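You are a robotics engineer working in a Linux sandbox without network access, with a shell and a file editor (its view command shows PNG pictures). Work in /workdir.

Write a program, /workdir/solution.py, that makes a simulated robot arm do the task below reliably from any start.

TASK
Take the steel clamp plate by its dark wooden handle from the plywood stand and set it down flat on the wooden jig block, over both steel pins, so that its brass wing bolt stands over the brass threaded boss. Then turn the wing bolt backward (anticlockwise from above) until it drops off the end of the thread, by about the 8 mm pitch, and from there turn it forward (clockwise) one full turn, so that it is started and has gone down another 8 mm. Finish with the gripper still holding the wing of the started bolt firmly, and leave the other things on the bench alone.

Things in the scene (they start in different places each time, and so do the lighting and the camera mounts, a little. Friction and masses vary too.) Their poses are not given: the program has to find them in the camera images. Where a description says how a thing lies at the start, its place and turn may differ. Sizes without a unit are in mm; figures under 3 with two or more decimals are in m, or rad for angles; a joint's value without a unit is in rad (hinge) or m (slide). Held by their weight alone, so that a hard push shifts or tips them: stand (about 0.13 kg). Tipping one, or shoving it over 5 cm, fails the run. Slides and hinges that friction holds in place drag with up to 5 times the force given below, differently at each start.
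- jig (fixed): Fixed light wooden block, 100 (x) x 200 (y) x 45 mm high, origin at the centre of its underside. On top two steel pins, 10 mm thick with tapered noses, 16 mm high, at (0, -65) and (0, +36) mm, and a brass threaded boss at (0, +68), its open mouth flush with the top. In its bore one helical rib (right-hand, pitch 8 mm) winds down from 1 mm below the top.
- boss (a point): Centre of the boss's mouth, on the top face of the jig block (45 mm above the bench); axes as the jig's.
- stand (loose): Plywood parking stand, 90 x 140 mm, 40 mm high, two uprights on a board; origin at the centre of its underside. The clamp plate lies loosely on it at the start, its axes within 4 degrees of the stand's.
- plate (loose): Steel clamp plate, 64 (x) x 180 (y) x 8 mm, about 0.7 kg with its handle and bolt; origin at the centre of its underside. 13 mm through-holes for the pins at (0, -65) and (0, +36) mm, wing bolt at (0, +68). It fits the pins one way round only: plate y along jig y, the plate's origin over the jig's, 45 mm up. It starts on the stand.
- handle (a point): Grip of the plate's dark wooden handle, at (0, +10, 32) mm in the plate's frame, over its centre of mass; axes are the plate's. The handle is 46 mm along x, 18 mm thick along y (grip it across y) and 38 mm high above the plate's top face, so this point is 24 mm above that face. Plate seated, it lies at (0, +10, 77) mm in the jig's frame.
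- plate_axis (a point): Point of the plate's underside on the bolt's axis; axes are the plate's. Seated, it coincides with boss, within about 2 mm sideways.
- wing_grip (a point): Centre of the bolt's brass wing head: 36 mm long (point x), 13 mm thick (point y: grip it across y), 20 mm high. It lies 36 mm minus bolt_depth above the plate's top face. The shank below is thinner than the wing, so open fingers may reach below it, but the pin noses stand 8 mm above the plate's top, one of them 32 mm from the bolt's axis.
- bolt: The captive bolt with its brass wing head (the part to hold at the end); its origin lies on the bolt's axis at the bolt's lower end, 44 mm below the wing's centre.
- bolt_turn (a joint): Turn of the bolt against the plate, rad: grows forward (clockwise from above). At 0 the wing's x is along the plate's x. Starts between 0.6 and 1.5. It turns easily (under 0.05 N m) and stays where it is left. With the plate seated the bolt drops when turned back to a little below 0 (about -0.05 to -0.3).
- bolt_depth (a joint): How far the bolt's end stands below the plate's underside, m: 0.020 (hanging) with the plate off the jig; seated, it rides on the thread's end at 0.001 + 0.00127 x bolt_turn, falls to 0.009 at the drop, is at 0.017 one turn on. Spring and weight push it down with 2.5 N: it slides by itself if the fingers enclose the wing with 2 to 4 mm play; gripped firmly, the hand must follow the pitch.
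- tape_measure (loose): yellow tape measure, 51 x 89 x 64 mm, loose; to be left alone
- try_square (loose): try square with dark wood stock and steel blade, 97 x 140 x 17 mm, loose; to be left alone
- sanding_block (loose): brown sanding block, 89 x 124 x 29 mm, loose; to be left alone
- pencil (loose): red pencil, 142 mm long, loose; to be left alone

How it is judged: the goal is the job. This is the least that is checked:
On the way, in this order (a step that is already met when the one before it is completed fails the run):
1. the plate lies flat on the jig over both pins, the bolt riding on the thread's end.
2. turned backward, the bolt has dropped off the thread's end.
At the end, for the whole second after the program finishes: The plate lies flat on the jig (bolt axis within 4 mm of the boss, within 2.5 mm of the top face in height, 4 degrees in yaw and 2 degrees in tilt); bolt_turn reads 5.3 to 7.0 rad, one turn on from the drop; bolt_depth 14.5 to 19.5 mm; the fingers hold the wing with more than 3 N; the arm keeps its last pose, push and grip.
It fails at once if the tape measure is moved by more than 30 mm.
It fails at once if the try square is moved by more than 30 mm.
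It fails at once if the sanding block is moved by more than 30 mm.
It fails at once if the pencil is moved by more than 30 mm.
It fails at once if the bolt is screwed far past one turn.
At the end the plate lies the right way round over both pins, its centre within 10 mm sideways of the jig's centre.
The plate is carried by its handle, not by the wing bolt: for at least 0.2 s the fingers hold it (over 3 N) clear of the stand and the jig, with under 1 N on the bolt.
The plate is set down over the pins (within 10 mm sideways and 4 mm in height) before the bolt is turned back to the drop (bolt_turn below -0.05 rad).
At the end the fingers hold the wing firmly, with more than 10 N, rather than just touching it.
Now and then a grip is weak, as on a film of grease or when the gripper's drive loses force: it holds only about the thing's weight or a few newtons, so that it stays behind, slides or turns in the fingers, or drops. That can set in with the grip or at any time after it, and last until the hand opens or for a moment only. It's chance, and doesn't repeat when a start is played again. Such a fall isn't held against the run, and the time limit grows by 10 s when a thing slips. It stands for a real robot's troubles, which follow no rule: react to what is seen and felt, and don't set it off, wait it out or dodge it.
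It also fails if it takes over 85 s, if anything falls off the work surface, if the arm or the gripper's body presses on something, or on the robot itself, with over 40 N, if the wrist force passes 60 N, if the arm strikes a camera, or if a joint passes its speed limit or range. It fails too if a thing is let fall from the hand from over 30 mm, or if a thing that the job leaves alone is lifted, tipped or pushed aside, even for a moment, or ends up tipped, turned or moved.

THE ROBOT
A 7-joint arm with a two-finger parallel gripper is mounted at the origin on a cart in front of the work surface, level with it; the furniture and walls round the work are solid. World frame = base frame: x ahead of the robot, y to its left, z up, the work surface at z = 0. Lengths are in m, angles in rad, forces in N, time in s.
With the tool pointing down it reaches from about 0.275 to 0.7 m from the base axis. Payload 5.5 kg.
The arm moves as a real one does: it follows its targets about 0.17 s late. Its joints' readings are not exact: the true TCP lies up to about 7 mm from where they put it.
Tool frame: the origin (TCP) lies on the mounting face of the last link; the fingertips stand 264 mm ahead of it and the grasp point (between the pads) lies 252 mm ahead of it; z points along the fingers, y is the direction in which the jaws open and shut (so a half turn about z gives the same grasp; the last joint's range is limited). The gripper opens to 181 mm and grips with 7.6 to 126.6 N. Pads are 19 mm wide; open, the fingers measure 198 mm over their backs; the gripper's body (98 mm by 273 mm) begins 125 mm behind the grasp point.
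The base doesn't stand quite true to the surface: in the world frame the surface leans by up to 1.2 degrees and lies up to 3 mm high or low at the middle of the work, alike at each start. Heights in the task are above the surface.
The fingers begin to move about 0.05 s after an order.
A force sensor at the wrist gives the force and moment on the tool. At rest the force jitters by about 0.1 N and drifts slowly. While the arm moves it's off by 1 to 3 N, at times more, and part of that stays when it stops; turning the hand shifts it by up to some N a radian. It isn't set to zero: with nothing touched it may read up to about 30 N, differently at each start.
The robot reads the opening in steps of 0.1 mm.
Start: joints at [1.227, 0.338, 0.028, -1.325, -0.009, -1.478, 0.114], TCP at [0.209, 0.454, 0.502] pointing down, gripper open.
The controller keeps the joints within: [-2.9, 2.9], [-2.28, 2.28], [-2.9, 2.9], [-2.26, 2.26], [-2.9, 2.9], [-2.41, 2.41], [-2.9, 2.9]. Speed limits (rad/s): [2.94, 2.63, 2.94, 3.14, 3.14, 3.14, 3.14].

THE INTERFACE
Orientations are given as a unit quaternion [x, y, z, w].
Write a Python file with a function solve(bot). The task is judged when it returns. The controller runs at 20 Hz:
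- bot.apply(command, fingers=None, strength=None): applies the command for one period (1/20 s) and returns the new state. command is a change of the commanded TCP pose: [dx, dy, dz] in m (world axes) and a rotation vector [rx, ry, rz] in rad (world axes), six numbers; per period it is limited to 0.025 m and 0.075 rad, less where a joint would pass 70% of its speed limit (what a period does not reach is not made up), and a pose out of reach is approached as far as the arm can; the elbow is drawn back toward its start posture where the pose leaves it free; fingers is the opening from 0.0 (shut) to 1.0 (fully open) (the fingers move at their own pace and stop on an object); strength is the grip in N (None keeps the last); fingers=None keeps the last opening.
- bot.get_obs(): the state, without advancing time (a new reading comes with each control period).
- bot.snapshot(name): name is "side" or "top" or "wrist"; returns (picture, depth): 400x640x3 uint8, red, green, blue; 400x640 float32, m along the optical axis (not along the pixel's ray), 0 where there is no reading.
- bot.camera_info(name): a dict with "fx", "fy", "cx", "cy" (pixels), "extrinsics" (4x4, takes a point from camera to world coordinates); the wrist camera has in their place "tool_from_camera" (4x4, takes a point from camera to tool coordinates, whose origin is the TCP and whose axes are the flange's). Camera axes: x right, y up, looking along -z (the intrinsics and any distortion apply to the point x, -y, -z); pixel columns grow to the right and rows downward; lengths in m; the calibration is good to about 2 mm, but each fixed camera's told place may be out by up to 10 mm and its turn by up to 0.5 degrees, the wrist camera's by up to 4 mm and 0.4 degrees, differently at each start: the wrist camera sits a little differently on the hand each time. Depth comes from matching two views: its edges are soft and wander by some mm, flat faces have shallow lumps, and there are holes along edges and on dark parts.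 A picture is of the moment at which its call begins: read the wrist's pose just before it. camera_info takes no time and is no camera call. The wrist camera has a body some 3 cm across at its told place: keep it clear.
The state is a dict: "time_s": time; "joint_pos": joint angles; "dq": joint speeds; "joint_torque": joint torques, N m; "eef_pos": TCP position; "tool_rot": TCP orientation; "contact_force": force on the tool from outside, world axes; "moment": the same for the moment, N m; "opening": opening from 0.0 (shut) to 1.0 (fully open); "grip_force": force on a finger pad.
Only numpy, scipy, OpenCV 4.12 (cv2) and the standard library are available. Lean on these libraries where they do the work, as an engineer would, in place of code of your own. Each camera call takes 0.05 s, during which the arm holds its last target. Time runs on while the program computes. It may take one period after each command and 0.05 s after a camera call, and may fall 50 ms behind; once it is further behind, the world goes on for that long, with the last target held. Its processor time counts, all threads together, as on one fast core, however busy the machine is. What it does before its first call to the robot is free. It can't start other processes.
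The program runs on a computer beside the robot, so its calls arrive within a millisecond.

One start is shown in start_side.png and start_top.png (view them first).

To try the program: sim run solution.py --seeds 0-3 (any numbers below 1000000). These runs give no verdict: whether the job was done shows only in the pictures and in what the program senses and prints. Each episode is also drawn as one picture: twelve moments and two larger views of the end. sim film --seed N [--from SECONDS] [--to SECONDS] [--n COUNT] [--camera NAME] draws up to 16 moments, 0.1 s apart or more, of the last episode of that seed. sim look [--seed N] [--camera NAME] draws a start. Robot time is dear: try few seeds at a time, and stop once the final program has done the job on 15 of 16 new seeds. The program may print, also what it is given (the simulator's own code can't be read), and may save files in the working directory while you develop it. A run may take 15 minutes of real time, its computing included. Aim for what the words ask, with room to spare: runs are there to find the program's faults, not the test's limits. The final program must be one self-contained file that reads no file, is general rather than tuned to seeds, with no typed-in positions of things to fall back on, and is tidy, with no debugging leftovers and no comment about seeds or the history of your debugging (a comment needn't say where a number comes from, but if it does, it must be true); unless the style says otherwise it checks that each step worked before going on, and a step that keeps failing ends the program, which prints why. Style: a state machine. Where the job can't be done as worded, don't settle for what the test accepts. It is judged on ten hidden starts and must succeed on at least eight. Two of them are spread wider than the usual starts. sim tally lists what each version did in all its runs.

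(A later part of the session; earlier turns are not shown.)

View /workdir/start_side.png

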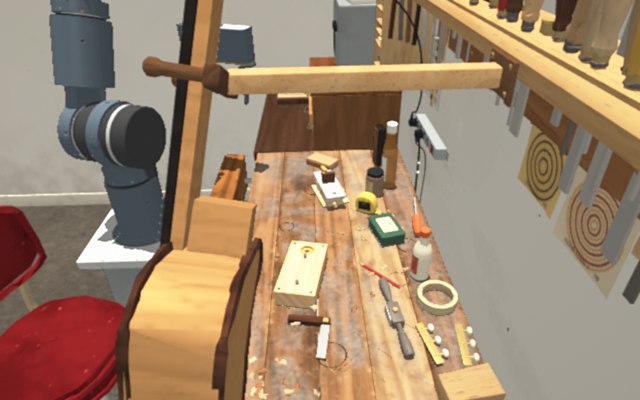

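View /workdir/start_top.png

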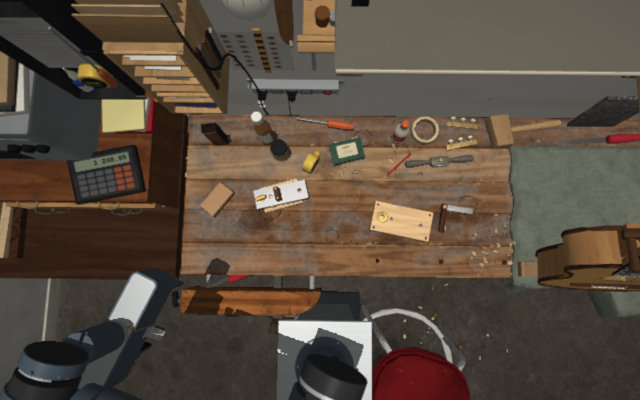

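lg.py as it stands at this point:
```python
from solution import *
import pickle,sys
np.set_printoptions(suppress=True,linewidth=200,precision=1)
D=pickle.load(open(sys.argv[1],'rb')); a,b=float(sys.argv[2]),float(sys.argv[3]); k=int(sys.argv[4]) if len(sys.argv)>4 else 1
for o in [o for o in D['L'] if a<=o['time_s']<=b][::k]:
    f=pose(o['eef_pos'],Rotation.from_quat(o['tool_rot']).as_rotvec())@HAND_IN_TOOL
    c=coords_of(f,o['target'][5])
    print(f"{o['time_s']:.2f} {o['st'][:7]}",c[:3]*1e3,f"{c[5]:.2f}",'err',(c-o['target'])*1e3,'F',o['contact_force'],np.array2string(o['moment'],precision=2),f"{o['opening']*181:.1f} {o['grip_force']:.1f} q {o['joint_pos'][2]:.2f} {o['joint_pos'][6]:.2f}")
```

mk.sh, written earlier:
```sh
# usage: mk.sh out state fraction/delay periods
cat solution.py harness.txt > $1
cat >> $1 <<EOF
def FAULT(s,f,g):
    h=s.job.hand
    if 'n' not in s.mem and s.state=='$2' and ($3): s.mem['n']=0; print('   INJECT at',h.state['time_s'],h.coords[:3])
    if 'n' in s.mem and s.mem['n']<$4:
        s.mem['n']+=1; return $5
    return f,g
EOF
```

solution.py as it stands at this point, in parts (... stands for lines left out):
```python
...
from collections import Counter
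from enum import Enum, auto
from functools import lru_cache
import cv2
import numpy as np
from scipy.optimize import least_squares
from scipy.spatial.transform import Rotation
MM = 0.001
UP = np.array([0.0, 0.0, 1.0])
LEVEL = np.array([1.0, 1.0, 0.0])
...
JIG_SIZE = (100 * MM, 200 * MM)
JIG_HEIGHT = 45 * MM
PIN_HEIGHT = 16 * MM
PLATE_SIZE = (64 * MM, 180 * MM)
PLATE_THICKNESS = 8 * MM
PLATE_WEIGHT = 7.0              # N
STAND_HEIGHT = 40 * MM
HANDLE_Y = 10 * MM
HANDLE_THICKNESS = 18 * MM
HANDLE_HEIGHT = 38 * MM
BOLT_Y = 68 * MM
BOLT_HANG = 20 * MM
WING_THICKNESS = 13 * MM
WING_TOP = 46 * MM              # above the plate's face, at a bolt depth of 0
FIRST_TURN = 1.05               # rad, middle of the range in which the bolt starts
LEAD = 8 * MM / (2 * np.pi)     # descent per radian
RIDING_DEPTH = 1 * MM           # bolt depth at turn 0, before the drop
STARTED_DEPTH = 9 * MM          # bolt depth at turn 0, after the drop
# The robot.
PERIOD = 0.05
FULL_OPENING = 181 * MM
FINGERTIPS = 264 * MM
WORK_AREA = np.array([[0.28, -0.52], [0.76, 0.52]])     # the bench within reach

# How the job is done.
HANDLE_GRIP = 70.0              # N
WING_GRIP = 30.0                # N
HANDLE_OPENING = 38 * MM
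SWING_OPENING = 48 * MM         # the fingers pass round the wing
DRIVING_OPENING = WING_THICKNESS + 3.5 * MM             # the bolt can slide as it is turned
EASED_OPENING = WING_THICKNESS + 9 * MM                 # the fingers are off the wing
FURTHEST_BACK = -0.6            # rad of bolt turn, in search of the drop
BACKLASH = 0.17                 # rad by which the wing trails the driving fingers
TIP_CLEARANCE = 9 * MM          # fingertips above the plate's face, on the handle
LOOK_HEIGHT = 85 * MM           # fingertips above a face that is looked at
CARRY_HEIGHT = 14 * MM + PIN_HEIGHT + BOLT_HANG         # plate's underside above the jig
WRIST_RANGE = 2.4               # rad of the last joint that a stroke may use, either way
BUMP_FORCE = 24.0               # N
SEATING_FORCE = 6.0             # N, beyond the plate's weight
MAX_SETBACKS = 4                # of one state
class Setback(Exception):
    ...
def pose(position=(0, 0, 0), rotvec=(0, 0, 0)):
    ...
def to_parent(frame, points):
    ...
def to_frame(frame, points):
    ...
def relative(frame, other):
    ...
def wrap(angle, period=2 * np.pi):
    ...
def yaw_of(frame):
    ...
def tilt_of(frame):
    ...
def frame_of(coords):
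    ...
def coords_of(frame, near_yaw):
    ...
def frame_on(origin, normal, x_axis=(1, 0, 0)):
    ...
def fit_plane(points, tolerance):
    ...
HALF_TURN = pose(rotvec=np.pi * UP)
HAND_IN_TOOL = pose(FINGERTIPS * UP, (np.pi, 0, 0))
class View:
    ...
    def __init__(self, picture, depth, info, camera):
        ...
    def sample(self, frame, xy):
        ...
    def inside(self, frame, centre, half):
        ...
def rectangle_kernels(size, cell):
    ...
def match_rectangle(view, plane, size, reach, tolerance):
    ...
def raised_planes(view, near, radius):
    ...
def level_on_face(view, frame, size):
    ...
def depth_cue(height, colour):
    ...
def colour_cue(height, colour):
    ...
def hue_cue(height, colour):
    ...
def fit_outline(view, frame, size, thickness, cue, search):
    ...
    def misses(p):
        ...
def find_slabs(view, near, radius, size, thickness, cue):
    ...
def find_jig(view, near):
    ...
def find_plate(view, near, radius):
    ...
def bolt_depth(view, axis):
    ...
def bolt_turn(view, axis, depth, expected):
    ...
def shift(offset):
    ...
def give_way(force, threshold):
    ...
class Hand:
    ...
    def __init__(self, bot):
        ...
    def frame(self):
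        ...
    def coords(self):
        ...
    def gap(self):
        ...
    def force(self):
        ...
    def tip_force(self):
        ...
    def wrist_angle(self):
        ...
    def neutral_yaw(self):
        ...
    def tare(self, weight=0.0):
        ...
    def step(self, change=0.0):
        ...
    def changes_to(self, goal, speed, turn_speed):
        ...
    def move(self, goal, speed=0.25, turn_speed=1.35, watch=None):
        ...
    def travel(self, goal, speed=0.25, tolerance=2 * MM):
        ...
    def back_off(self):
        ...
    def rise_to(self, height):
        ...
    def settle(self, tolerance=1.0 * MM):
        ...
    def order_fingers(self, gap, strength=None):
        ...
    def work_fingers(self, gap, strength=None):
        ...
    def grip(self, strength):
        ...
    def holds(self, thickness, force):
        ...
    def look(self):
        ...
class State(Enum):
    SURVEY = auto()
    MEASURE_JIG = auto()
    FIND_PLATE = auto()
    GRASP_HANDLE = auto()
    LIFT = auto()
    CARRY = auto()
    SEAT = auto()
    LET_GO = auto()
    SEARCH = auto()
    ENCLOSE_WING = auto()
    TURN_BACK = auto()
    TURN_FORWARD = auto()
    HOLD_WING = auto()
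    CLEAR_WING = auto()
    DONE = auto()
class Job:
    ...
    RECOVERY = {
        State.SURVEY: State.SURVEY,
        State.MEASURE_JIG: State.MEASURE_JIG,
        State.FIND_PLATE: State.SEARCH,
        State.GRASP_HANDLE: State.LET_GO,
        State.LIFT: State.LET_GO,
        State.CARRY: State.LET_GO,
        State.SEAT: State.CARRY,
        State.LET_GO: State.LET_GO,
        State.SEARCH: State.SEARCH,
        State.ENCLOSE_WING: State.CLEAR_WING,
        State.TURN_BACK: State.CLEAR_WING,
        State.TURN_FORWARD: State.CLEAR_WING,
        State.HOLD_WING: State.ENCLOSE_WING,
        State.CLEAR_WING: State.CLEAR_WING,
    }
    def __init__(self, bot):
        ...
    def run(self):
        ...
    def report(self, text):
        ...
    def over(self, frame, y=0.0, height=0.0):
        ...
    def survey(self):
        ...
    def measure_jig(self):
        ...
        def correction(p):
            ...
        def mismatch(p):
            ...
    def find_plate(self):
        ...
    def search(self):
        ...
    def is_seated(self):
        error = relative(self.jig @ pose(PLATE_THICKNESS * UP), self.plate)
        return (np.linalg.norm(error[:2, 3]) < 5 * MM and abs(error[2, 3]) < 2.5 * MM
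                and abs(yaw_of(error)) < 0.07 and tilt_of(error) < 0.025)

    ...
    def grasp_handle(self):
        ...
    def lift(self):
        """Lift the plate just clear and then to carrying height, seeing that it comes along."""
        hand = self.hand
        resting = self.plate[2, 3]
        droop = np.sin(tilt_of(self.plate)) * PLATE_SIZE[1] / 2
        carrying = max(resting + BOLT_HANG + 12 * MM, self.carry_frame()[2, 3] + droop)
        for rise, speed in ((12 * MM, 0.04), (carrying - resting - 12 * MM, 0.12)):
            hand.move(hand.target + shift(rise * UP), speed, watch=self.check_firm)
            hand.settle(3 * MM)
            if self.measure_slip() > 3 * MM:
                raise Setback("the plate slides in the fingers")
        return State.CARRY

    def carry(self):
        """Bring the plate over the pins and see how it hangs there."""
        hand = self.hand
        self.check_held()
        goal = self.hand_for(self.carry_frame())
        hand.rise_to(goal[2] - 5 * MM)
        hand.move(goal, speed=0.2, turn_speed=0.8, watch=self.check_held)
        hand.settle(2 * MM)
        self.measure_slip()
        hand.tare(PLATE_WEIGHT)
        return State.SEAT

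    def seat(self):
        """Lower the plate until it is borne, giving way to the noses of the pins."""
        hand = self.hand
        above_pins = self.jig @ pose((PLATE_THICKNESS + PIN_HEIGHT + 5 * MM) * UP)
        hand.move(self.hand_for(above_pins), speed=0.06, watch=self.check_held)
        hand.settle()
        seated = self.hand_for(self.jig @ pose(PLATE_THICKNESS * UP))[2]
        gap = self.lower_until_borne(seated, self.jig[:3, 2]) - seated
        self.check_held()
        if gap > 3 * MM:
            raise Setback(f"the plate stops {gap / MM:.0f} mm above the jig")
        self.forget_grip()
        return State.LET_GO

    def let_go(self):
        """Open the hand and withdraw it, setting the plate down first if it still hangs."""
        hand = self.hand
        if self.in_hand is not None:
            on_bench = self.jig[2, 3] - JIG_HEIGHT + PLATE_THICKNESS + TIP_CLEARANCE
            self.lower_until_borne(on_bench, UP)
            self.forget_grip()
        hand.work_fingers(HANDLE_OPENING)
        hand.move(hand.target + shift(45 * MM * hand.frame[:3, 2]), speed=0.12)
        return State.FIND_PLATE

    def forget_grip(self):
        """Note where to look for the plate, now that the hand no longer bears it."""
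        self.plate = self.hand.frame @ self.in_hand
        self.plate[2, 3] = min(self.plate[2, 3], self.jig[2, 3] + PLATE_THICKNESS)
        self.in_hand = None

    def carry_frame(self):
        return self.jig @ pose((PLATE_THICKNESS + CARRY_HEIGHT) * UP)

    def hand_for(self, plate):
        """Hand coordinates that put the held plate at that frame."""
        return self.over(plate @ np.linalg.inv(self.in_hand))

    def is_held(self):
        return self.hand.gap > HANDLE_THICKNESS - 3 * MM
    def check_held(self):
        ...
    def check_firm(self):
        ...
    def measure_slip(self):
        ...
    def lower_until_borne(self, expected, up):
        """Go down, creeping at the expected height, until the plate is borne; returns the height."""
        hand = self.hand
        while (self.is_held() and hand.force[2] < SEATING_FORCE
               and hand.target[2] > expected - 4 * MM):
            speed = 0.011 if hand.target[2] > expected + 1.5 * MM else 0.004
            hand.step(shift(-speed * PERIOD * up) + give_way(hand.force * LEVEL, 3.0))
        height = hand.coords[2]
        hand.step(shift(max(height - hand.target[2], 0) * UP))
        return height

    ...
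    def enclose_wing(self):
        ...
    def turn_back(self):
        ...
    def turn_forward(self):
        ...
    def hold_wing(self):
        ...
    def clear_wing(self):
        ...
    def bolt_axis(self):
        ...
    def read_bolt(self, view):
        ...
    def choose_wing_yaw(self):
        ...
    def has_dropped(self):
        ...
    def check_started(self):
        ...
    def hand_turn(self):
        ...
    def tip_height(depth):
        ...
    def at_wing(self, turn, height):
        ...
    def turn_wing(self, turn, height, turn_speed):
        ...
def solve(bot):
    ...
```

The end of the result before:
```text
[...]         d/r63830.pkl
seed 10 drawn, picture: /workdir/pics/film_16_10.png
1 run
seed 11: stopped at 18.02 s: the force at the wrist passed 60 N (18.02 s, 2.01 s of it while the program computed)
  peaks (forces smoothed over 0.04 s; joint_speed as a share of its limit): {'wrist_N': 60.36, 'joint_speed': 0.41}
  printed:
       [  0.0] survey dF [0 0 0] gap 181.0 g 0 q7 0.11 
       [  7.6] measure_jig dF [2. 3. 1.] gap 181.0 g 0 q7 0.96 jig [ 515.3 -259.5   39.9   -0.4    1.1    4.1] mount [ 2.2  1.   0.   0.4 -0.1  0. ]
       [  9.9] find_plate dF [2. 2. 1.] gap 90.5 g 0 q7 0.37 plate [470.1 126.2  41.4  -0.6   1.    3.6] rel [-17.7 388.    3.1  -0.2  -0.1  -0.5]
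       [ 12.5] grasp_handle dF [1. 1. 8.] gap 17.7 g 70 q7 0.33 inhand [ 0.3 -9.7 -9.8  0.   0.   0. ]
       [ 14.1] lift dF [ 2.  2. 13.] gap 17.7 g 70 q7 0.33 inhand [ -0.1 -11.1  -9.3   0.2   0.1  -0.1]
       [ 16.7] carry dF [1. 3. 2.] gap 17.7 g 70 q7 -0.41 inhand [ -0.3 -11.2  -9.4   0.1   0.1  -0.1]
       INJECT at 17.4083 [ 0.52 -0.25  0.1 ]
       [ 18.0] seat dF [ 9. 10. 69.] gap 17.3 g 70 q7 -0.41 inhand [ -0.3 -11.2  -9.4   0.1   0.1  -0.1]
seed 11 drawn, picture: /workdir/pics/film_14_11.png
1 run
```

```bash
cd /workdir; python3 - <<'E'
s=open('solution.py').read()
def rep(a,b):
    global s
    assert s.count(a)==1,(s.count(a),a)
    s=s.replace(a,b)
def between(a,b,new):
    global s
    i=s.index(a); j=s.index(b,i); s=s[:i]+new+s[j:]
between("    def seat(self):","    def let_go(",'''    def seat(self):
        """Line the plate up with the pins, lower it until it is borne, and see that it is flat."""
        hand = self.hand
        up = self.jig[:3, 2]
        seated = self.hand_for(self.seat_frame())
        hand.move(seated + shift((hand.target[2] - seated[2]) * up), 0.03, 0.5, self.check_held)
        hand.settle()
        self.lower_until_borne(seated[2], up)
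        self.check_held()
        self.measure_slip()
        if not self.is_seated():
            gap = relative(self.seat_frame(), self.plate)[2, 3]
            raise Setback(f"the plate is not seated ({gap / MM:.0f} mm above the jig)")
        self.in_hand = None
        return State.LET_GO

''')
between("            self.forget_grip()","        hand.work_fingers(HANDLE_OPENING)",'''            self.plate = hand.frame @ self.in_hand
            self.plate[2, 3] = min(self.plate[2, 3], self.seat_frame()[2, 3])
            self.in_hand = None
''')
between("    def forget_grip(self):","    def hand_for(",'''    def seat_frame(self, height=0.0):
        """The plate's frame when it is over the pins, its underside that high above the jig."""
        return self.jig @ pose((PLATE_THICKNESS + height) * UP)

''')
s=s.replace("self.carry_frame()","self.seat_frame(CARRY_HEIGHT)")
rep("relative(self.jig @ pose(PLATE_THICKNESS * UP), self.plate)","relative(self.seat_frame(), self.plate)")
rep('''        """Go down, creeping at the expected height, until the plate is borne; returns the height."""
''','''        """Go down until the plate is borne, giving way sideways to the noses of the pins.

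        The arm is stiff and a plate that slides in the fingers can land at any moment, so the
        whole way is slow, and slower still at the height where contact is expected.
        """
''')
rep("speed = 0.011 if","speed = 0.012 if")
rep("hand.force * LEVEL, 3.0","hand.force * LEVEL, 4.0")
rep('''        height = hand.coords[2]
        hand.step(shift(max(height - hand.target[2], 0) * UP))
        return height
''','''        hand.step(shift(max(hand.coords[2] - hand.target[2], 0) * UP))
''')
rep("HANDLE_GRIP = 70.0","HANDLE_GRIP = 50.0")
open('solution.py','w').write(s)
E
rm d/r*
bash mk.sh fd.py seat "h.coords[2] < 0.085" 3 "0.11,g"
bash mk.sh fa.py carry "h.coords[1] < s.job.plate[1,3]*0.5+s.job.jig[1,3]*0.5" 1 "0.104,g"
bash mk.sh fb.py hold_wing "True" 40 "f,7.6"
sim run fd.py --seeds 11 >o1 & sim run fa.py --seeds 12 >o2 & sim run fb.py --seeds 13 >o3;  wait; cat o1 o2 o3
```

```text
seed 11: ran (50.14 s, 2.54 s of it while the program computed)
  peaks (forces smoothed over 0.04 s; joint_speed as a share of its limit): {'wrist_N': 37.66, 'joint_speed': 0.44}
  printed:
       [  0.0] survey dF [0 0 0] gap 181.0 g 0 q7 0.11 
       [  7.2] measure_jig dF [2. 3. 1.] gap 181.0 g 0 q7 0.96 jig [ 515.3 -259.5   39.9   -0.4    1.1    4.1] mount [ 2.3  1.1  0.   0.4 -0.1  0. ]
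       [  9.7] find_plate dF [1. 3. 1.] gap 90.5 g 0 q7 0.37 plate [470.2 126.2  41.4  -0.6   1.1   3.6] rel [-17.7 388.    3.2  -0.2  -0.   -0.5]
       [ 12.4] grasp_handle dF [1. 2. 7.] gap 17.8 g 50 q7 0.33 inhand [ 0.3 -9.7 -9.8  0.   0.   0. ]
       [ 14.2] lift dF [ 2.  2. 13.] gap 17.8 g 50 q7 0.33 inhand [ -0.3 -11.   -9.3   0.1   0.   -0.2]
       [ 16.8] carry dF [2. 4. 2.] gap 17.8 g 50 q7 -0.41 inhand [ -0.3 -11.1  -9.3   0.1   0.   -0.1]
       INJECT at 20.2583 [ 0.52 -0.25  0.08]
       [ 20.6] seat dF [ 4.  6. 41.] gap 17.3 g 50 q7 -0.40 
       [ 21.9] let_go dF [ 6.  7. 35.] gap 38.0 g 0 q7 -0.39 
       [ 22.8] find_plate dF [2. 1. 2.] gap 90.5 g 0 q7 -0.45 plate [ 515.8 -259.4   48.2   -0.3    1.1    4.2] rel [ 0.3  0.1  8.3  0.1 -0.   0.1] turn 0.98 depth 2.6
       [ 26.2] enclose_wing dF [1. 2. 1.] gap 16.5 g 0 q7 0.63  turn 1.07 depth 2.3
     31.6 s  the bolt dropped at -0.27 rad, to 8.5 mm
       [ 31.6] turn_back dF [ 3.  5. 10.] gap 21.9 g 0 q7 -0.73  turn -0.27 depth 8.5
       [ 35.0] turn_forward dF [2. 4. 3.] gap 16.5 g 2 q7 2.16  turn 2.50 depth 12.1
       [ 39.4] enclose_wing dF [2. 3. 3.] gap 16.5 g 0 q7 -0.85  turn 2.47 depth 11.9
       [ 42.9] turn_forward dF [2. 4. 5.] gap 16.5 g 3 q7 2.11  turn 5.57 depth 16.2
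       [ 44.6] enclose_wing dF [1. 1. 5.] gap 16.5 g 0 q7 2.04  turn 5.60 depth 15.9
       [ 45.6] turn_forward dF [4. 3. 6.] gap 16.5 g 1 q7 2.46  turn 5.84 depth 16.5
     47.5 s  done: bolt at 6.01 rad and 16.5 mm, held with 29 N
       [ 47.5] hold_wing dF [2. 6. 5.] gap 13.0 g 29 q7 2.51  turn 6.01 depth 16.5
        after 1.2 s: F [-1.51  0.56  4.66] depth 16.6 g 29.38154697418213
        d/r21816.pkl
seed 11 drawn, picture: /workdir/pics/film_19_11.png
1 run
seed 12: ran (59.04 s, 3.29 s of it while the program computed)
  peaks (forces smoothed over 0.04 s; joint_speed as a share of its limit): {'wrist_N': 28.41, 'joint_speed': 0.47}
  printed:
       [  0.0] survey dF [0 0 0] gap 181.0 g 0 q7 0.11 
       [  6.5] measure_jig dF [2. 3. 2.] gap 181.0 g 0 q7 1.48 jig [421.1 -88.7  46.3  -0.6   1.2 -12.7] mount [-2.3 -1.1 -0.  -0.2 -0.1  0. ]
       [  8.8] find_plate dF [2. 2. 2.] gap 90.5 g 0 q7 0.31 plate [582.6  45.2  45.3  -0.5   0.9  -7.3] rel [128.2 166.    3.7   0.1  -0.2   5.4]
       [ 11.6] grasp_handle dF [3. 3. 2.] gap 17.8 g 50 q7 0.35 inhand [-0.6 -9.8 -9.6  0.   0.1 -0. ]
       [ 12.2] lift dF [3. 3. 6.] gap 17.8 g 34 q7 0.35 inhand [ -2.6  -9.8 -19.4   0.1   0.1  -0.1]
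     12.2 s  LIFT: the plate slides in the fingers
       [ 15.9] let_go dF [ 8. 11. 36.] gap 38.0 g 0 q7 0.35 
       [ 16.9] find_plate dF [2. 1. 2.] gap 90.5 g 0 q7 0.33 plate [580.5  40.9  45.4  -0.5   1.   -7.4] rel [127.1 161.3   3.7   0.1  -0.1   5.3]
       [ 20.0] grasp_handle dF [2. 2. 2.] gap 17.8 g 50 q7 0.35 inhand [-0.4 -9.9 -9.5  0.   0.1 -0. ]
       [ 21.7] lift dF [ 3.  1. 11.] gap 17.8 g 50 q7 0.34 inhand [-0.8 -9.8 -9.5 -0.   0.2 -0. ]
       INJECT at 22.875 [ 0.49 -0.03  0.12]
       [ 23.6] carry dF [3. 3. 7.] gap 17.6 g 50 q7 0.15 inhand [ -1.   -9.7 -24.8   0.3   0.2  -0.1]
       [ 27.6] seat dF [ 2.  3. 21.] gap 17.6 g 50 q7 0.15 
       [ 29.0] let_go dF [ 2.  3. 15.] gap 38.0 g 0 q7 0.15 
       [ 29.9] find_plate dF [3. 1. 2.] gap 90.5 g 0 q7 0.12 plate [421.7 -88.6  54.3  -0.6   0.9 -12.5] rel [ 0.4  0.   8.   0.1 -0.2  0.2] turn 0.71 depth 2.3
       [ 33.8] enclose_wing dF [1. 1. 2.] gap 16.5 g 0 q7 0.96  turn 0.70 depth 1.8
     38.9 s  the bolt dropped at -0.27 rad, to 8.9 mm
       [ 38.9] turn_back dF [ 4.  3. 10.] gap 21.9 g 0 q7 -0.16  turn -0.27 depth 8.9
       [ 41.8] turn_forward dF [2. 1. 3.] gap 16.5 g 1 q7 2.19  turn 1.93 depth 11.6
       [ 45.9] enclose_wing dF [2. 3. 4.] gap 16.5 g 0 q7 -0.85  turn 1.94 depth 11.4
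       [ 49.3] turn_forward dF [2. 2. 6.] gap 16.5 g 2 q7 2.12  turn 5.01 depth 15.6
       [ 53.3] enclose_wing dF [3. 2. 6.] gap 16.5 g 0 q7 -0.92  turn 4.99 depth 15.6
       [ 54.8] turn_forward dF [2. 2. 6.] gap 16.5 g 2 q7 -0.02  turn 5.83 depth 16.8
     56.4 s  done: bolt at 6.01 rad and 16.6 mm, held with 29 N
       [ 56.4] hold_wing dF [3. 2. 6.] gap 13.2 g 29 q7 -0.01  turn 6.01 depth 16.6
        after 1.2 s: F [ 0.92  0.52 -1.86] depth 15.9 g 28.969771564006805
        d/r34544.pkl
seed 12 drawn, picture: /workdir/pics/film_17_12.png
1 run
seed 13: ran (57.85 s, 2.3 s of it while the program computed)
  peaks (forces smoothed over 0.04 s; joint_speed as a share of its limit): {'wrist_N': 31.83, 'joint_speed': 0.44}
  printed:
       [  0.0] survey dF [0 0 0] gap 181.0 g 0 q7 0.11 
       [  7.0] measure_jig dF [4. 2. 1.] gap 181.0 g 0 q7 1.44 jig [ 537.6 -191.2   43.1   -0.4    1.2  -12.4] mount [-1.3  1.9 -0.   0.2  0.2  0. ]
       [  9.5] find_plate dF [3. 3. 1.] gap 90.5 g 0 q7 0.14 plate [542.  123.2  44.   -0.7   1.1  12.6] rel [-63.3 308.    3.3  -0.2  -0.1  25. ]
       [ 12.0] grasp_handle dF [1. 3. 6.] gap 17.8 g 50 q7 0.17 inhand [ 0.5 -9.9 -9.7 -0.   0.  -0. ]
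       [ 13.6] lift dF [ 3.  2. 12.] gap 17.8 g 50 q7 0.15 inhand [  0.2 -10.1  -9.5  -0.   -0.    0. ]
       [ 15.8] carry dF [1. 4. 2.] gap 17.8 g 50 q7 -0.01 inhand [  0.2 -10.   -9.5  -0.   -0.1   0. ]
       [ 20.6] seat dF [ 4.  5. 31.] gap 17.8 g 50 q7 0.02 
       [ 21.9] let_go dF [ 6.  4. 24.] gap 38.0 g 0 q7 0.02 
       [ 22.9] find_plate dF [2. 1. 2.] gap 90.5 g 0 q7 -0.02 plate [ 538.7 -191.8   51.3   -0.4    1.1  -12.4] rel [ 1.  -0.4  8.2 -0.  -0.1  0. ] turn 0.96 depth 2.5
       [ 26.8] enclose_wing dF [2. 1. 1.] gap 16.5 g 0 q7 1.05  turn 0.89 depth 2.2
     33.1 s  the bolt dropped at -0.34 rad, to 8.6 mm
       [ 33.1] turn_back dF [5. 2. 6.] gap 21.9 g 0 q7 -0.37  turn -0.34 depth 8.6
       [ 36.2] turn_forward dF [3. 3. 2.] gap 16.5 g 1 q7 2.19  turn 2.07 depth 11.6
       [ 40.2] enclose_wing dF [2. 3. 2.] gap 16.5 g 0 q7 -0.83  turn 2.04 depth 11.1
       [ 43.7] turn_forward dF [4. 2. 4.] gap 16.5 g 2 q7 2.11  turn 5.12 depth 15.9
       [ 47.7] enclose_wing dF [3. 4. 4.] gap 16.5 g 0 q7 -0.91  turn 5.12 depth 15.1
       [ 49.0] turn_forward dF [2. 3. 4.] gap 16.5 g 1 q7 -0.21  turn 5.77 depth 16.5
       INJECT at 48.9667 [ 0.55 -0.13  0.06]
       [ 50.6] hold_wing dF [1. 0. 5.] gap 13.7 g 7 q7 -0.21  turn 5.94 depth 16.6
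     50.6 s  HOLD_WING: no firm grip on the wing
       [ 52.6] enclose_wing dF [1. 0. 3.] gap 16.5 g 0 q7 -0.22  turn 5.90 depth 16.7
       [ 53.6] turn_forward dF [0. 0. 0.] gap 16.5 g 0 q7 -0.22  turn 5.77 depth 16.4
     55.2 s  done: bolt at 5.94 rad and 16.7 mm, held with 29 N
       [ 55.2] hold_wing dF [1. 1. 3.] gap 13.0 g 29 q7 -0.22  turn 5.94 depth 16.7
        after 1.2 s: F [-0.81 -0.02 -2.74] depth 15.9 g 29.16202962398529
        d/r42958.pkl
seed 13 drawn, picture: /workdir/pics/film_18_13.png
1 run
```

```bash
cd /workdir; python3 lg.py d/r42958.pkl 19.5 21.3; echo; python3 lg.py d/r34544.pkl 11.2 12.6;  python3 lg.py d/r34544.pkl 12.6 15.2 3; echo; python3 lg.py d/r42958.pkl 53.6 57 3
```

```text
19.50 seat [ 540.6 -181.2   77.4] -0.22 err [ 0.4 -0.1  2.3 -0.3 -1.  -0.1] F [-1.6 30.6  2.9] [ 0.17  0.33 -0.86] 17.8 50.0 q 0.03 0.01
19.55 seat [ 540.6 -181.2   76.8] -0.22 err [ 0.4 -0.1  2.3 -0.3 -1.  -0.1] F [-1.8 30.8  3. ] [ 0.18  0.31 -0.86] 17.8 50.0 q 0.03 0.01
19.60 seat [ 540.6 -181.2   76.2] -0.22 err [ 0.4 -0.1  2.3 -0.3 -1.  -0.1] F [-1.7 30.7  3. ] [ 0.18  0.32 -0.86] 17.8 50.0 q 0.03 0.01
19.65 seat [ 540.6 -181.2   75.6] -0.22 err [ 0.4 -0.1  2.3 -0.3 -1.  -0.1] F [-1.7 30.6  3. ] [ 0.18  0.34 -0.86] 17.8 50.0 q 0.03 0.01
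19.70 seat [ 540.6 -181.2   75. ] -0.22 err [ 0.4 -0.1  2.3 -0.3 -1.  -0.1] F [-1.7 30.6  2.9] [ 0.18  0.33 -0.87] 17.8 50.0 q 0.03 0.01
19.75 seat [ 540.6 -181.2   74.4] -0.22 err [ 0.4 -0.   2.3 -0.2 -1.  -0.1] F [-1.8 30.7  3.1] [ 0.19  0.34 -0.86] 17.8 50.0 q 0.03 0.01
19.80 seat [ 540.6 -181.2   73.8] -0.22 err [ 0.4 -0.   2.3 -0.2 -1.  -0.1] F [-1.8 30.3  3.1] [ 0.19  0.35 -0.86] 17.8 50.0 q 0.03 0.01
19.85 seat [ 540.5 -181.2   73.2] -0.22 err [ 0.4 -0.   2.3 -0.2 -1.  -0.1] F [-1.9 30.6  3.3] [ 0.2   0.36 -0.86] 17.8 50.0 q 0.03 0.01
19.90 seat [ 540.5 -181.2   72.6] -0.22 err [ 0.4 -0.   2.3 -0.2 -1.  -0.1] F [-1.9 30.5  3.2] [ 0.2   0.37 -0.85] 17.8 50.0 q 0.03 0.01
19.95 seat [ 540.5 -181.2   72. ] -0.22 err [ 0.3 -0.   2.3 -0.2 -1.  -0.1] F [-1.9 30.8  3.3] [ 0.21  0.38 -0.85] 17.8 50.0 q 0.03 0.01
20.00 seat [ 540.5 -181.2   71.4] -0.22 err [ 0.3 -0.   2.3 -0.2 -1.  -0.1] F [-1.7 30.7  3.2] [ 0.2   0.37 -0.85] 17.8 50.0 q 0.03 0.01
20.05 seat [ 540.5 -181.2   70.8] -0.22 err [ 0.3 -0.   2.3 -0.2 -1.  -0.1] F [-2.  31.   3.2] [ 0.22  0.38 -0.86] 17.8 50.0 q 0.03 0.01
20.10 seat [ 540.5 -181.2   70.2] -0.22 err [ 0.3 -0.   2.3 -0.2 -0.9 -0.1] F [-2.  30.4  3.1] [ 0.22  0.39 -0.85] 17.8 50.0 q 0.03 0.01
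20.15 seat [ 540.5 -181.2   69.6] -0.22 err [ 0.3 -0.   2.3 -0.2 -0.9 -0.1] F [-2.4 30.4  3.5] [ 0.23  0.39 -0.84] 17.8 50.0 q 0.03 0.01
20.20 seat [ 540.5 -181.2   69. ] -0.22 err [ 0.3 -0.   2.3 -0.2 -0.9 -0.1] F [-2.  30.3  3.3] [ 0.24  0.39 -0.84] 17.8 50.0 q 0.03 0.01
20.25 seat [ 540.4 -181.2   68.4] -0.22 err [ 0.3 -0.   2.3 -0.2 -0.9 -0.1] F [-2.1 30.6  3.2] [ 0.24  0.39 -0.84] 17.8 50.0 q 0.03 0.02
20.30 seat [ 540.4 -181.2   67.8] -0.22 err [ 0.3 -0.   2.3 -0.2 -0.9 -0.1] F [-2.1 30.8  3.1] [ 0.25  0.4  -0.85] 17.8 50.0 q 0.03 0.02
20.35 seat [ 540.4 -181.3   67.2] -0.22 err [ 0.3 -0.   2.3 -0.2 -1.  -0.1] F [-1.8 30.8  3.1] [ 0.26  0.4  -0.84] 17.8 50.0 q 0.03 0.02
20.40 seat [ 540.4 -181.3   66.6] -0.22 err [ 0.4 -0.   2.3 -0.2 -1.  -0.1] F [-1.8 30.4  3.3] [ 0.26  0.4  -0.85] 17.8 50.0 q 0.03 0.02
20.45 seat [ 540.4 -181.3   66. ] -0.22 err [ 0.4 -0.   2.3 -0.2 -1.  -0.1] F [-1.6 31.3  5.1] [ 0.31  0.43 -0.85] 17.8 50.0 q 0.03 0.02
20.50 seat [ 540.5 -181.4   65.7] -0.22 err [ 0.4 -0.2  2.7 -0.5 -1.1 -0. ] F [-4.2 34.3 30.7] [ 1.05  0.88 -0.88] 17.8 50.0 q 0.03 0.02
20.55 seat [ 540.7 -181.6   65.7] -0.22 err [ 0.7 -0.4 -0.  -0.9 -1.7 -0.1] F [-5.2 33.5 30.7] [ 0.88  1.17 -0.89] 17.8 50.0 q 0.03 0.02
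20.80 let_go [ 541.  -181.7   65.7] -0.22 err [ 0.9 -0.5 -0.  -0.9 -2.2 -0.4] F [-9.3 34.7 39.5] [ 1.17  2.25 -0.87] 17.8 50.0 q 0.03 0.02
20.85 let_go [ 541.1 -181.6   65.6] -0.22 err [ 1.1 -0.4 -0.1 -0.8 -2.4 -0.4] F [ 0.9 29.9  9.9] [-0.01 -0.01 -0.88] 22.5 0.0 q 0.03 0.02
20.90 let_go [ 541.1 -181.5   65.6] -0.22 err [ 1.1 -0.3 -0.2 -0.5 -2.3 -0.3] F [-1.  30.6  9. ] [ 0.08  0.19 -0.88] 31.0 0.0 q 0.03 0.02
20.95 let_go [ 541.2 -181.4   65.5] -0.22 err [ 1.1 -0.1 -0.2 -0.3 -2.4 -0.2] F [-0.8 30.4  8.7] [ 0.07  0.2  -0.87] 35.5 0.0 q 0.03 0.02
21.00 let_go [ 541.2 -181.3   65.5] -0.22 err [ 1.2 -0.1 -0.2 -0.2 -2.4 -0.2] F [-0.9 30.6  8.3] [ 0.11  0.19 -0.88] 37.2 0.0 q 0.03 0.02
21.05 let_go [ 541.2 -181.6   65.5] -0.22 err [ 1.2 -0.3 -0.2 -0.7 -2.3  0. ] F [-1.2 30.4  8.4] [ 0.07  0.21 -0.87] 37.7 0.0 q 0.03 0.02
21.10 let_go [ 541.2 -181.6   65.5] -0.22 err [ 1.2 -0.4 -0.2 -0.8 -2.2  0. ] F [-1.1 30.5  8.3] [ 0.07  0.21 -0.89] 37.9 0.0 q 0.03 0.02
21.15 let_go [ 541.3 -181.6   65.5] -0.22 err [ 1.2 -0.4 -0.2 -0.7 -2.3 -0. ] F [-1.1 30.5  8.3] [ 0.1   0.21 -0.87] 38.0 0.0 q 0.03 0.02
21.20 let_go [ 541.3 -181.6   65.5] -0.22 err [ 1.2 -0.4 -0.5 -0.7 -2.3 -0.1] F [-1.2 30.6  8.3] [ 0.1   0.22 -0.88] 38.0 0.0 q 0.03 0.02
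21.25 let_go [ 541.3 -181.6   65.5] -0.22 err [ 1.3 -0.3 -1.4 -0.6 -2.3 -0.1] F [-1.1 30.6  8.2] [ 0.09  0.21 -0.87] 38.0 0.0 q 0.03 0.02
21.30 let_go [ 541.3 -181.6   65.5] -0.22 err [ 1.3 -0.3 -3.5 -0.6 -2.3 -0.1] F [-1.2 30.7  8.3] [ 0.09  0.22 -0.88] 38.0 0.0 q 0.04 0.02

11.24 grasp_h [584.5  54.8  54.8] -0.13 err [ 0.5 -0.4  0.6 -0.7 -1.1  0. ] F [ 5.2 17.3 -4.1] [-0.89  0.28  0.14] 38.0 0.0 q 0.06 0.35
11.29 grasp_h [584.6  54.9  54.8] -0.13 err [ 0.1  0.1 -0.  -0.6 -1.3  0.2] F [ 5.2 17.5 -4.4] [-0.89  0.27  0.14] 38.0 0.0 q 0.06 0.35
11.34 grasp_h [584.6  54.9  54.8] -0.13 err [ 0.1  0.1 -0.  -0.6 -1.3  0.2] F [ 5.1 17.3 -4.1] [-0.9   0.28  0.14] 38.0 0.0 q 0.06 0.35
11.39 grasp_h [584.6  54.9  54.8] -0.13 err [ 0.1  0.1 -0.  -0.6 -1.3  0.2] F [ 4.9 17.3 -4.1] [-0.89  0.27  0.14] 33.3 0.0 q 0.06 0.35
11.44 grasp_h [584.6  54.9  54.8] -0.13 err [ 0.1  0.1 -0.  -0.6 -1.3  0.2] F [ 5.  17.2 -4.1] [-0.89  0.28  0.14] 24.5 0.0 q 0.06 0.35
11.49 grasp_h [584.6  54.9  54.8] -0.13 err [ 0.   0.1 -0.  -0.6 -1.2  0.1] F [ 2.5 20.4 -3. ] [0.02 0.71 0.1 ] 17.8 50.0 q 0.06 0.35
11.54 grasp_h [584.6  55.   54.8] -0.13 err [ 0.   0.2 -0.  -0.6 -1.3  0.2] F [ 4.3 19.5 -2.3] [-0.26  0.57  0.14] 17.8 50.0 q 0.06 0.35
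11.59 grasp_h [584.6  55.   54.8] -0.13 err [ 0.   0.2 -0.  -0.6 -1.3  0.3] F [ 4.3 18.9 -2.3] [-0.51  0.52  0.13] 17.8 50.0 q 0.06 0.35
11.64 lift [584.6  55.   54.8] -0.13 err [ 0.1  0.2 -0.1 -0.6 -1.3  0.3] F [ 4.3 19.  -2.4] [-0.46  0.53  0.14] 17.8 50.0 q 0.06 0.35
11.69 lift [584.6  55.   54.8] -0.13 err [ 0.1  0.2 -0.4 -0.6 -1.3  0.3] F [ 4.4 19.2 -2.4] [-0.41  0.53  0.14] 17.9 37.2 q 0.06 0.35
11.74 lift [584.6  55.   54.8] -0.13 err [ 0.1  0.2 -1.2 -0.6 -1.3  0.3] F [ 4.3 19.3 -2.4] [-0.4   0.52  0.13] 17.9 34.2 q 0.06 0.35
11.79 lift [584.6  55.   54.8] -0.13 err [ 0.1  0.2 -2.4 -0.6 -1.3  0.3] F [ 4.3 19.5 -2.3] [-0.39  0.52  0.13] 17.9 33.9 q 0.06 0.35
11.84 lift [584.5  55.   54.8] -0.13 err [-0.   0.2 -4.1 -0.6 -1.1  0.3] F [ 7.7 18.7 -4.8] [-0.55 -0.37  0.16] 17.9 33.9 q 0.06 0.35
11.89 lift [583.7  54.8  54.8] -0.13 err [-0.8 -0.  -6.  -1.1  0.7  0.3] F [ 7.8 18.6 -4.4] [-0.66 -0.36  0.18] 17.9 33.9 q 0.06 0.35
11.94 lift [582.2  54.4  54.9] -0.13 err [-2.4 -0.4 -7.9 -1.8  4.1  0.2] F [ 6.2 18.2 -6.1] [-0.73 -0.07  0.18] 17.9 33.9 q 0.06 0.35
11.99 lift [580.9  54.1  55.3] -0.13 err [-3.6 -0.7 -9.1 -2.5  7.3  0.2] F [ 5.5 18.2 -7.4] [-0.57  0.2   0.14] 17.9 33.9 q 0.06 0.35
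12.04 lift [580.8  54.   56.5] -0.13 err [-3.8 -0.8 -9.2 -2.8  8.3  0. ] F [ 5.1 18.6 -8. ] [-0.44  0.28  0.14] 17.9 33.9 q 0.06 0.35
12.09 lift [581.3  54.   58.4] -0.13 err [-3.2 -0.8 -8.1 -2.9  7.5 -0.1] F [ 5.2 16.7 -7.7] [-1.03  0.36  0.15] 17.9 33.9 q 0.06 0.35
12.14 lift [582.1  53.9  60.7] -0.13 err [-2.4 -0.9 -6.1 -2.7  5.8 -0.5] F [ 5.1 17.8 -6.9] [-0.75  0.32  0.16] 17.9 33.9 q 0.06 0.35
12.19 lift [583.   53.8  62.9] -0.13 err [-1.5 -1.  -3.9 -2.3  3.4 -1.1] F [ 4.9 18.1 -7.1] [-0.63  0.29  0.16] 17.9 33.9 q 0.06 0.35
12.24 lift [583.6  53.8  64.8] -0.13 err [-0.9 -1.  -2.1 -1.8  1.7 -1.3] F [ 4.6 16.  -6.9] [-1.26  0.37  0.16] 17.8 33.9 q 0.06 0.35
12.64 let_go [584.5  54.9  67. ] -0.13 err [-0.1  0.1  0.7  0.5 -0.2 -0.6] F [ 4.4 16.3 -7.4] [-1.3   0.43  0.15] 17.8 33.9 q 0.07 0.35
12.79 let_go [584.6  54.9  67. ] -0.13 err [ 0.   0.1  2.5  0.1 -0.3 -0. ] F [ 3.5 18.2 -6.9] [-0.8   0.66  0.13] 17.8 33.9 q 0.07 0.35
12.94 let_go [584.8  54.9  67. ] -0.13 err [ 0.3  0.1  4.3  0.1 -0.9  0.1] F [ 3.1 17.7 -6.8] [-0.94  0.72  0.12] 17.8 33.9 q 0.07 0.35
13.09 let_go [587.8  55.3  67. ] -0.13 err [ 3.2  0.5  6.1  1.  -7.3  0.3] F [ 3.3 17.2 -5.3] [-1.09  0.78  0.11] 17.8 33.9 q 0.07 0.35
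13.24 let_go [588.7  55.4  65.5] -0.13 err [ 4.1  0.6  6.5  1.3 -9.6 -0. ] F [ 5.8 18.4 -0.6] [-0.67  0.17  0.13] 17.8 33.9 q 0.07 0.35
13.39 let_go [586.6  55.2  61.3] -0.13 err [ 2.1  0.4  4.   0.7 -4.8  0.2] F [ 5.8 21.1 -1.2] [-0.09  0.13  0.11] 17.9 33.9 q 0.07 0.35
13.54 let_go [585.6  55.2  58.2] -0.13 err [ 1.   0.3  2.8  0.4 -2.2  0.4] F [ 5.4 20.4 -1.1] [-0.11  0.12  0.14] 17.9 33.9 q 0.07 0.35
13.69 let_go [585.2  55.2  56.1] -0.13 err [ 0.7  0.4  2.5  0.5 -1.5  0.5] F [ 5.4 19.9 -0.7] [-0.26  0.16  0.13] 17.9 33.9 q 0.07 0.35
13.84 let_go [585.   55.2  54.2] -0.13 err [ 0.5  0.4  2.4  0.5 -1.   0.7] F [ 5.4 18.6 -0.7] [-0.69  0.22  0.12] 17.9 33.9 q 0.07 0.35
13.99 let_go [584.8  55.2  52.3] -0.13 err [ 0.3  0.4  2.2  0.5 -0.6  0.7] F [ 5.3 16.4 -0.8] [-1.28  0.3   0.12] 17.9 33.9 q 0.07 0.35
14.14 let_go [584.7  55.2  50.4] -0.13 err [ 0.2  0.4  2.2  0.6 -0.4  0.3] F [ 5.1 14.6 -0.8] [-1.81  0.39  0.14] 17.9 33.9 q 0.07 0.35
14.29 let_go [585.1  55.2  48.6] -0.13 err [ 0.6  0.4  2.2  0.8 -1.2  0. ] F [ 5.6 21.2 -0.9] [0.01 0.22 0.14] 17.9 33.9 q 0.07 0.35
14.44 let_go [585.2  54.7  47. ] -0.13 err [ 0.7 -0.1  2.3  0.5 -1.5 -0.7] F [ 5.8 20.7 -1.1] [-0.08  0.14  0.13] 17.9 33.9 q 0.06 0.35
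14.59 let_go [585.1  54.2  45.2] -0.13 err [ 0.6 -0.7  2.4  0.  -1.2 -1.3] F [ 5.7 20.8 -0.9] [-0.07  0.15  0.14] 17.9 33.9 q 0.06 0.35
14.74 let_go [584.9  54.1  43.4] -0.13 err [ 0.3 -0.7  2.3 -0.4 -0.9 -1. ] F [ 5.4 18.7  2.3] [-0.7   0.26  0.13] 17.9 35.8 q 0.06 0.35
14.89 let_go [585.2  54.   43.2] -0.13 err [ 0.6 -0.8 -0.1 -0.8 -1.6 -1. ] F [ 5.5 17.1 24. ] [-1.12  0.3   0.14] 22.5 14.0 q 0.06 0.35
15.04 let_go [585.1  54.5  43.2] -0.13 err [ 0.6 -0.3 -0.2 -0.6 -1.6 -0.5] F [ 7.1 26.3 19.9] [ 1.32 -0.11  0.12] 37.0 11.9 q 0.06 0.35
15.19 let_go [585.1  54.7  43.2] -0.13 err [ 0.6 -0.1 -0.2 -0.5 -1.7 -0.2] F [ 7.7 27.  19.5] [ 1.5  -0.28  0.12] 37.7 11.9 q 0.06 0.35

53.60 turn_fo [ 555.6 -125.4   65.1] 0.12 err [ 2.1 -0.2  1.7 -0.3 -4.1  0.1] F [-1.5 30.4  8.4] [-0.   0.2 -0.9] 16.5 0.0 q 0.05 -0.22
53.80 hold_wi [ 554.1 -125.2   64.2] 0.12 err [ 0.6 -0.   0.7  0.  -1.5  0. ] F [-1.7 30.6  8.4] [ 0.01  0.22 -0.91] 21.2 0.0 q 0.05 -0.22
53.95 hold_wi [ 554.  -125.2   64.1] 0.12 err [ 0.5  0.   0.6  0.1 -1.2 -0.1] F [-1.5 30.6  8.2] [ 0.01  0.22 -0.9 ] 21.9 0.0 q 0.05 -0.22
54.10 hold_wi [ 553.8 -125.2   64. ] 0.12 err [-0.1  0.  -0.1  0.1 -1.  -0.2] F [-1.6 30.6  8.5] [ 0.01  0.23 -0.9 ] 21.9 0.0 q 0.05 -0.22
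54.25 hold_wi [ 553.8 -125.2   63.9] 0.12 err [-0.1  0.  -0.2  0.1 -0.8 -0.2] F [-1.7 30.3  9.4] [-0.12  0.22 -0.94] 13.0 29.2 q 0.05 -0.22
54.40 hold_wi [ 553.8 -125.2   63.9] 0.12 err [-0.1  0.  -0.2  0.1 -0.8 -0.2] F [-1.5 30.2  9.9] [-0.13  0.21 -0.93] 13.0 29.2 q 0.05 -0.22
54.55 hold_wi [ 553.8 -125.2   63.8] 0.12 err [-0.1  0.  -0.2  0.1 -0.7 -0.2] F [-1.6 30.3 10.6] [-0.12  0.21 -0.95] 13.0 29.2 q 0.05 -0.22
54.70 hold_wi [ 553.8 -125.2   63.8] 0.12 err [-0.1  0.1 -0.2  0.  -0.6 -0. ] F [-1.7 29.7 10.8] [-0.32  0.23 -0.93] 13.0 29.2 q 0.05 -0.22
54.85 hold_wi [ 553.7 -125.2   63.8] 0.12 err [-0.2  0.1 -0.2  0.  -0.6  0.2] F [-0.8 29.7 10.9] [-0.24 -0.12 -0.93] 13.0 29.2 q 0.05 -0.22
55.00 hold_wi [ 553.7 -125.1   63.8] 0.12 err [-0.3  0.1 -0.3  0.  -0.5  0.2] F [-0.8 29.6 11.5] [-0.3  -0.09 -0.92] 13.0 29.2 q 0.05 -0.22
55.20 hold_wi [ 553.5 -125.1   64. ] 0.12 err [-0.5  0.1 -0.1  0.1  0.3  0.1] F [-1.6 30.1  6.6] [-0.13  0.18 -0.89] 13.0 29.2 q 0.05 -0.22
55.35 after [ 553.6 -125.1   64. ] 0.12 err [-0.3  0.1 -0.   0.1  0.4  0.1] F [-2.2 30.   6.4] [-0.08  0.36 -0.89] 13.0 29.2 q 0.05 -0.22
55.50 after [ 553.9 -124.8   64.1] 0.12 err [-0.1  0.4  0.   0.8 -0.1 -0.2] F [-2.4 29.7  5.7] [-0.2   0.39 -0.91] 13.0 29.2 q 0.05 -0.22
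55.65 after [ 554.  -124.8   64.1] 0.12 err [ 0.1  0.4  0.1  0.9 -0.4 -0.3] F [-2.3 30.1  5.6] [-0.09  0.41 -0.93] 13.0 29.2 q 0.05 -0.22
55.80 after [ 554.1 -125.    64.3] 0.12 err [ 0.1  0.2  0.2  0.4 -0.5 -0.4] F [-2.  31.3  5.7] [ 0.28  0.26 -0.93] 13.0 29.2 q 0.05 -0.22
55.95 after [ 554.1 -125.    64.3] 0.12 err [ 0.2  0.2  0.3  0.3 -0.6 -0.1] F [-2.4 30.9  5.6] [ 0.13  0.37 -0.94] 13.0 29.2 q 0.05 -0.22
56.10 after [ 554.1 -125.    64.3] 0.12 err [ 0.2  0.2  0.3  0.2 -0.6  0.3] F [-2.5 30.9  5.6] [ 0.15  0.4  -0.94] 13.0 29.2 q 0.05 -0.22
56.25 after [ 554.1 -125.    64.4] 0.12 err [ 0.2  0.2  0.3  0.2 -0.7  0.3] F [-2.3 30.7  5.6] [ 0.1   0.39 -0.93] 13.0 29.2 q 0.05 -0.22
56.40 after [ 554.2 -125.    64.4] 0.12 err [ 0.3  0.2  0.3  0.2 -0.8  0.3] F [-2.3 30.5  5.6] [ 0.07  0.39 -0.94] 13.0 29.2 q 0.05 -0.22
```

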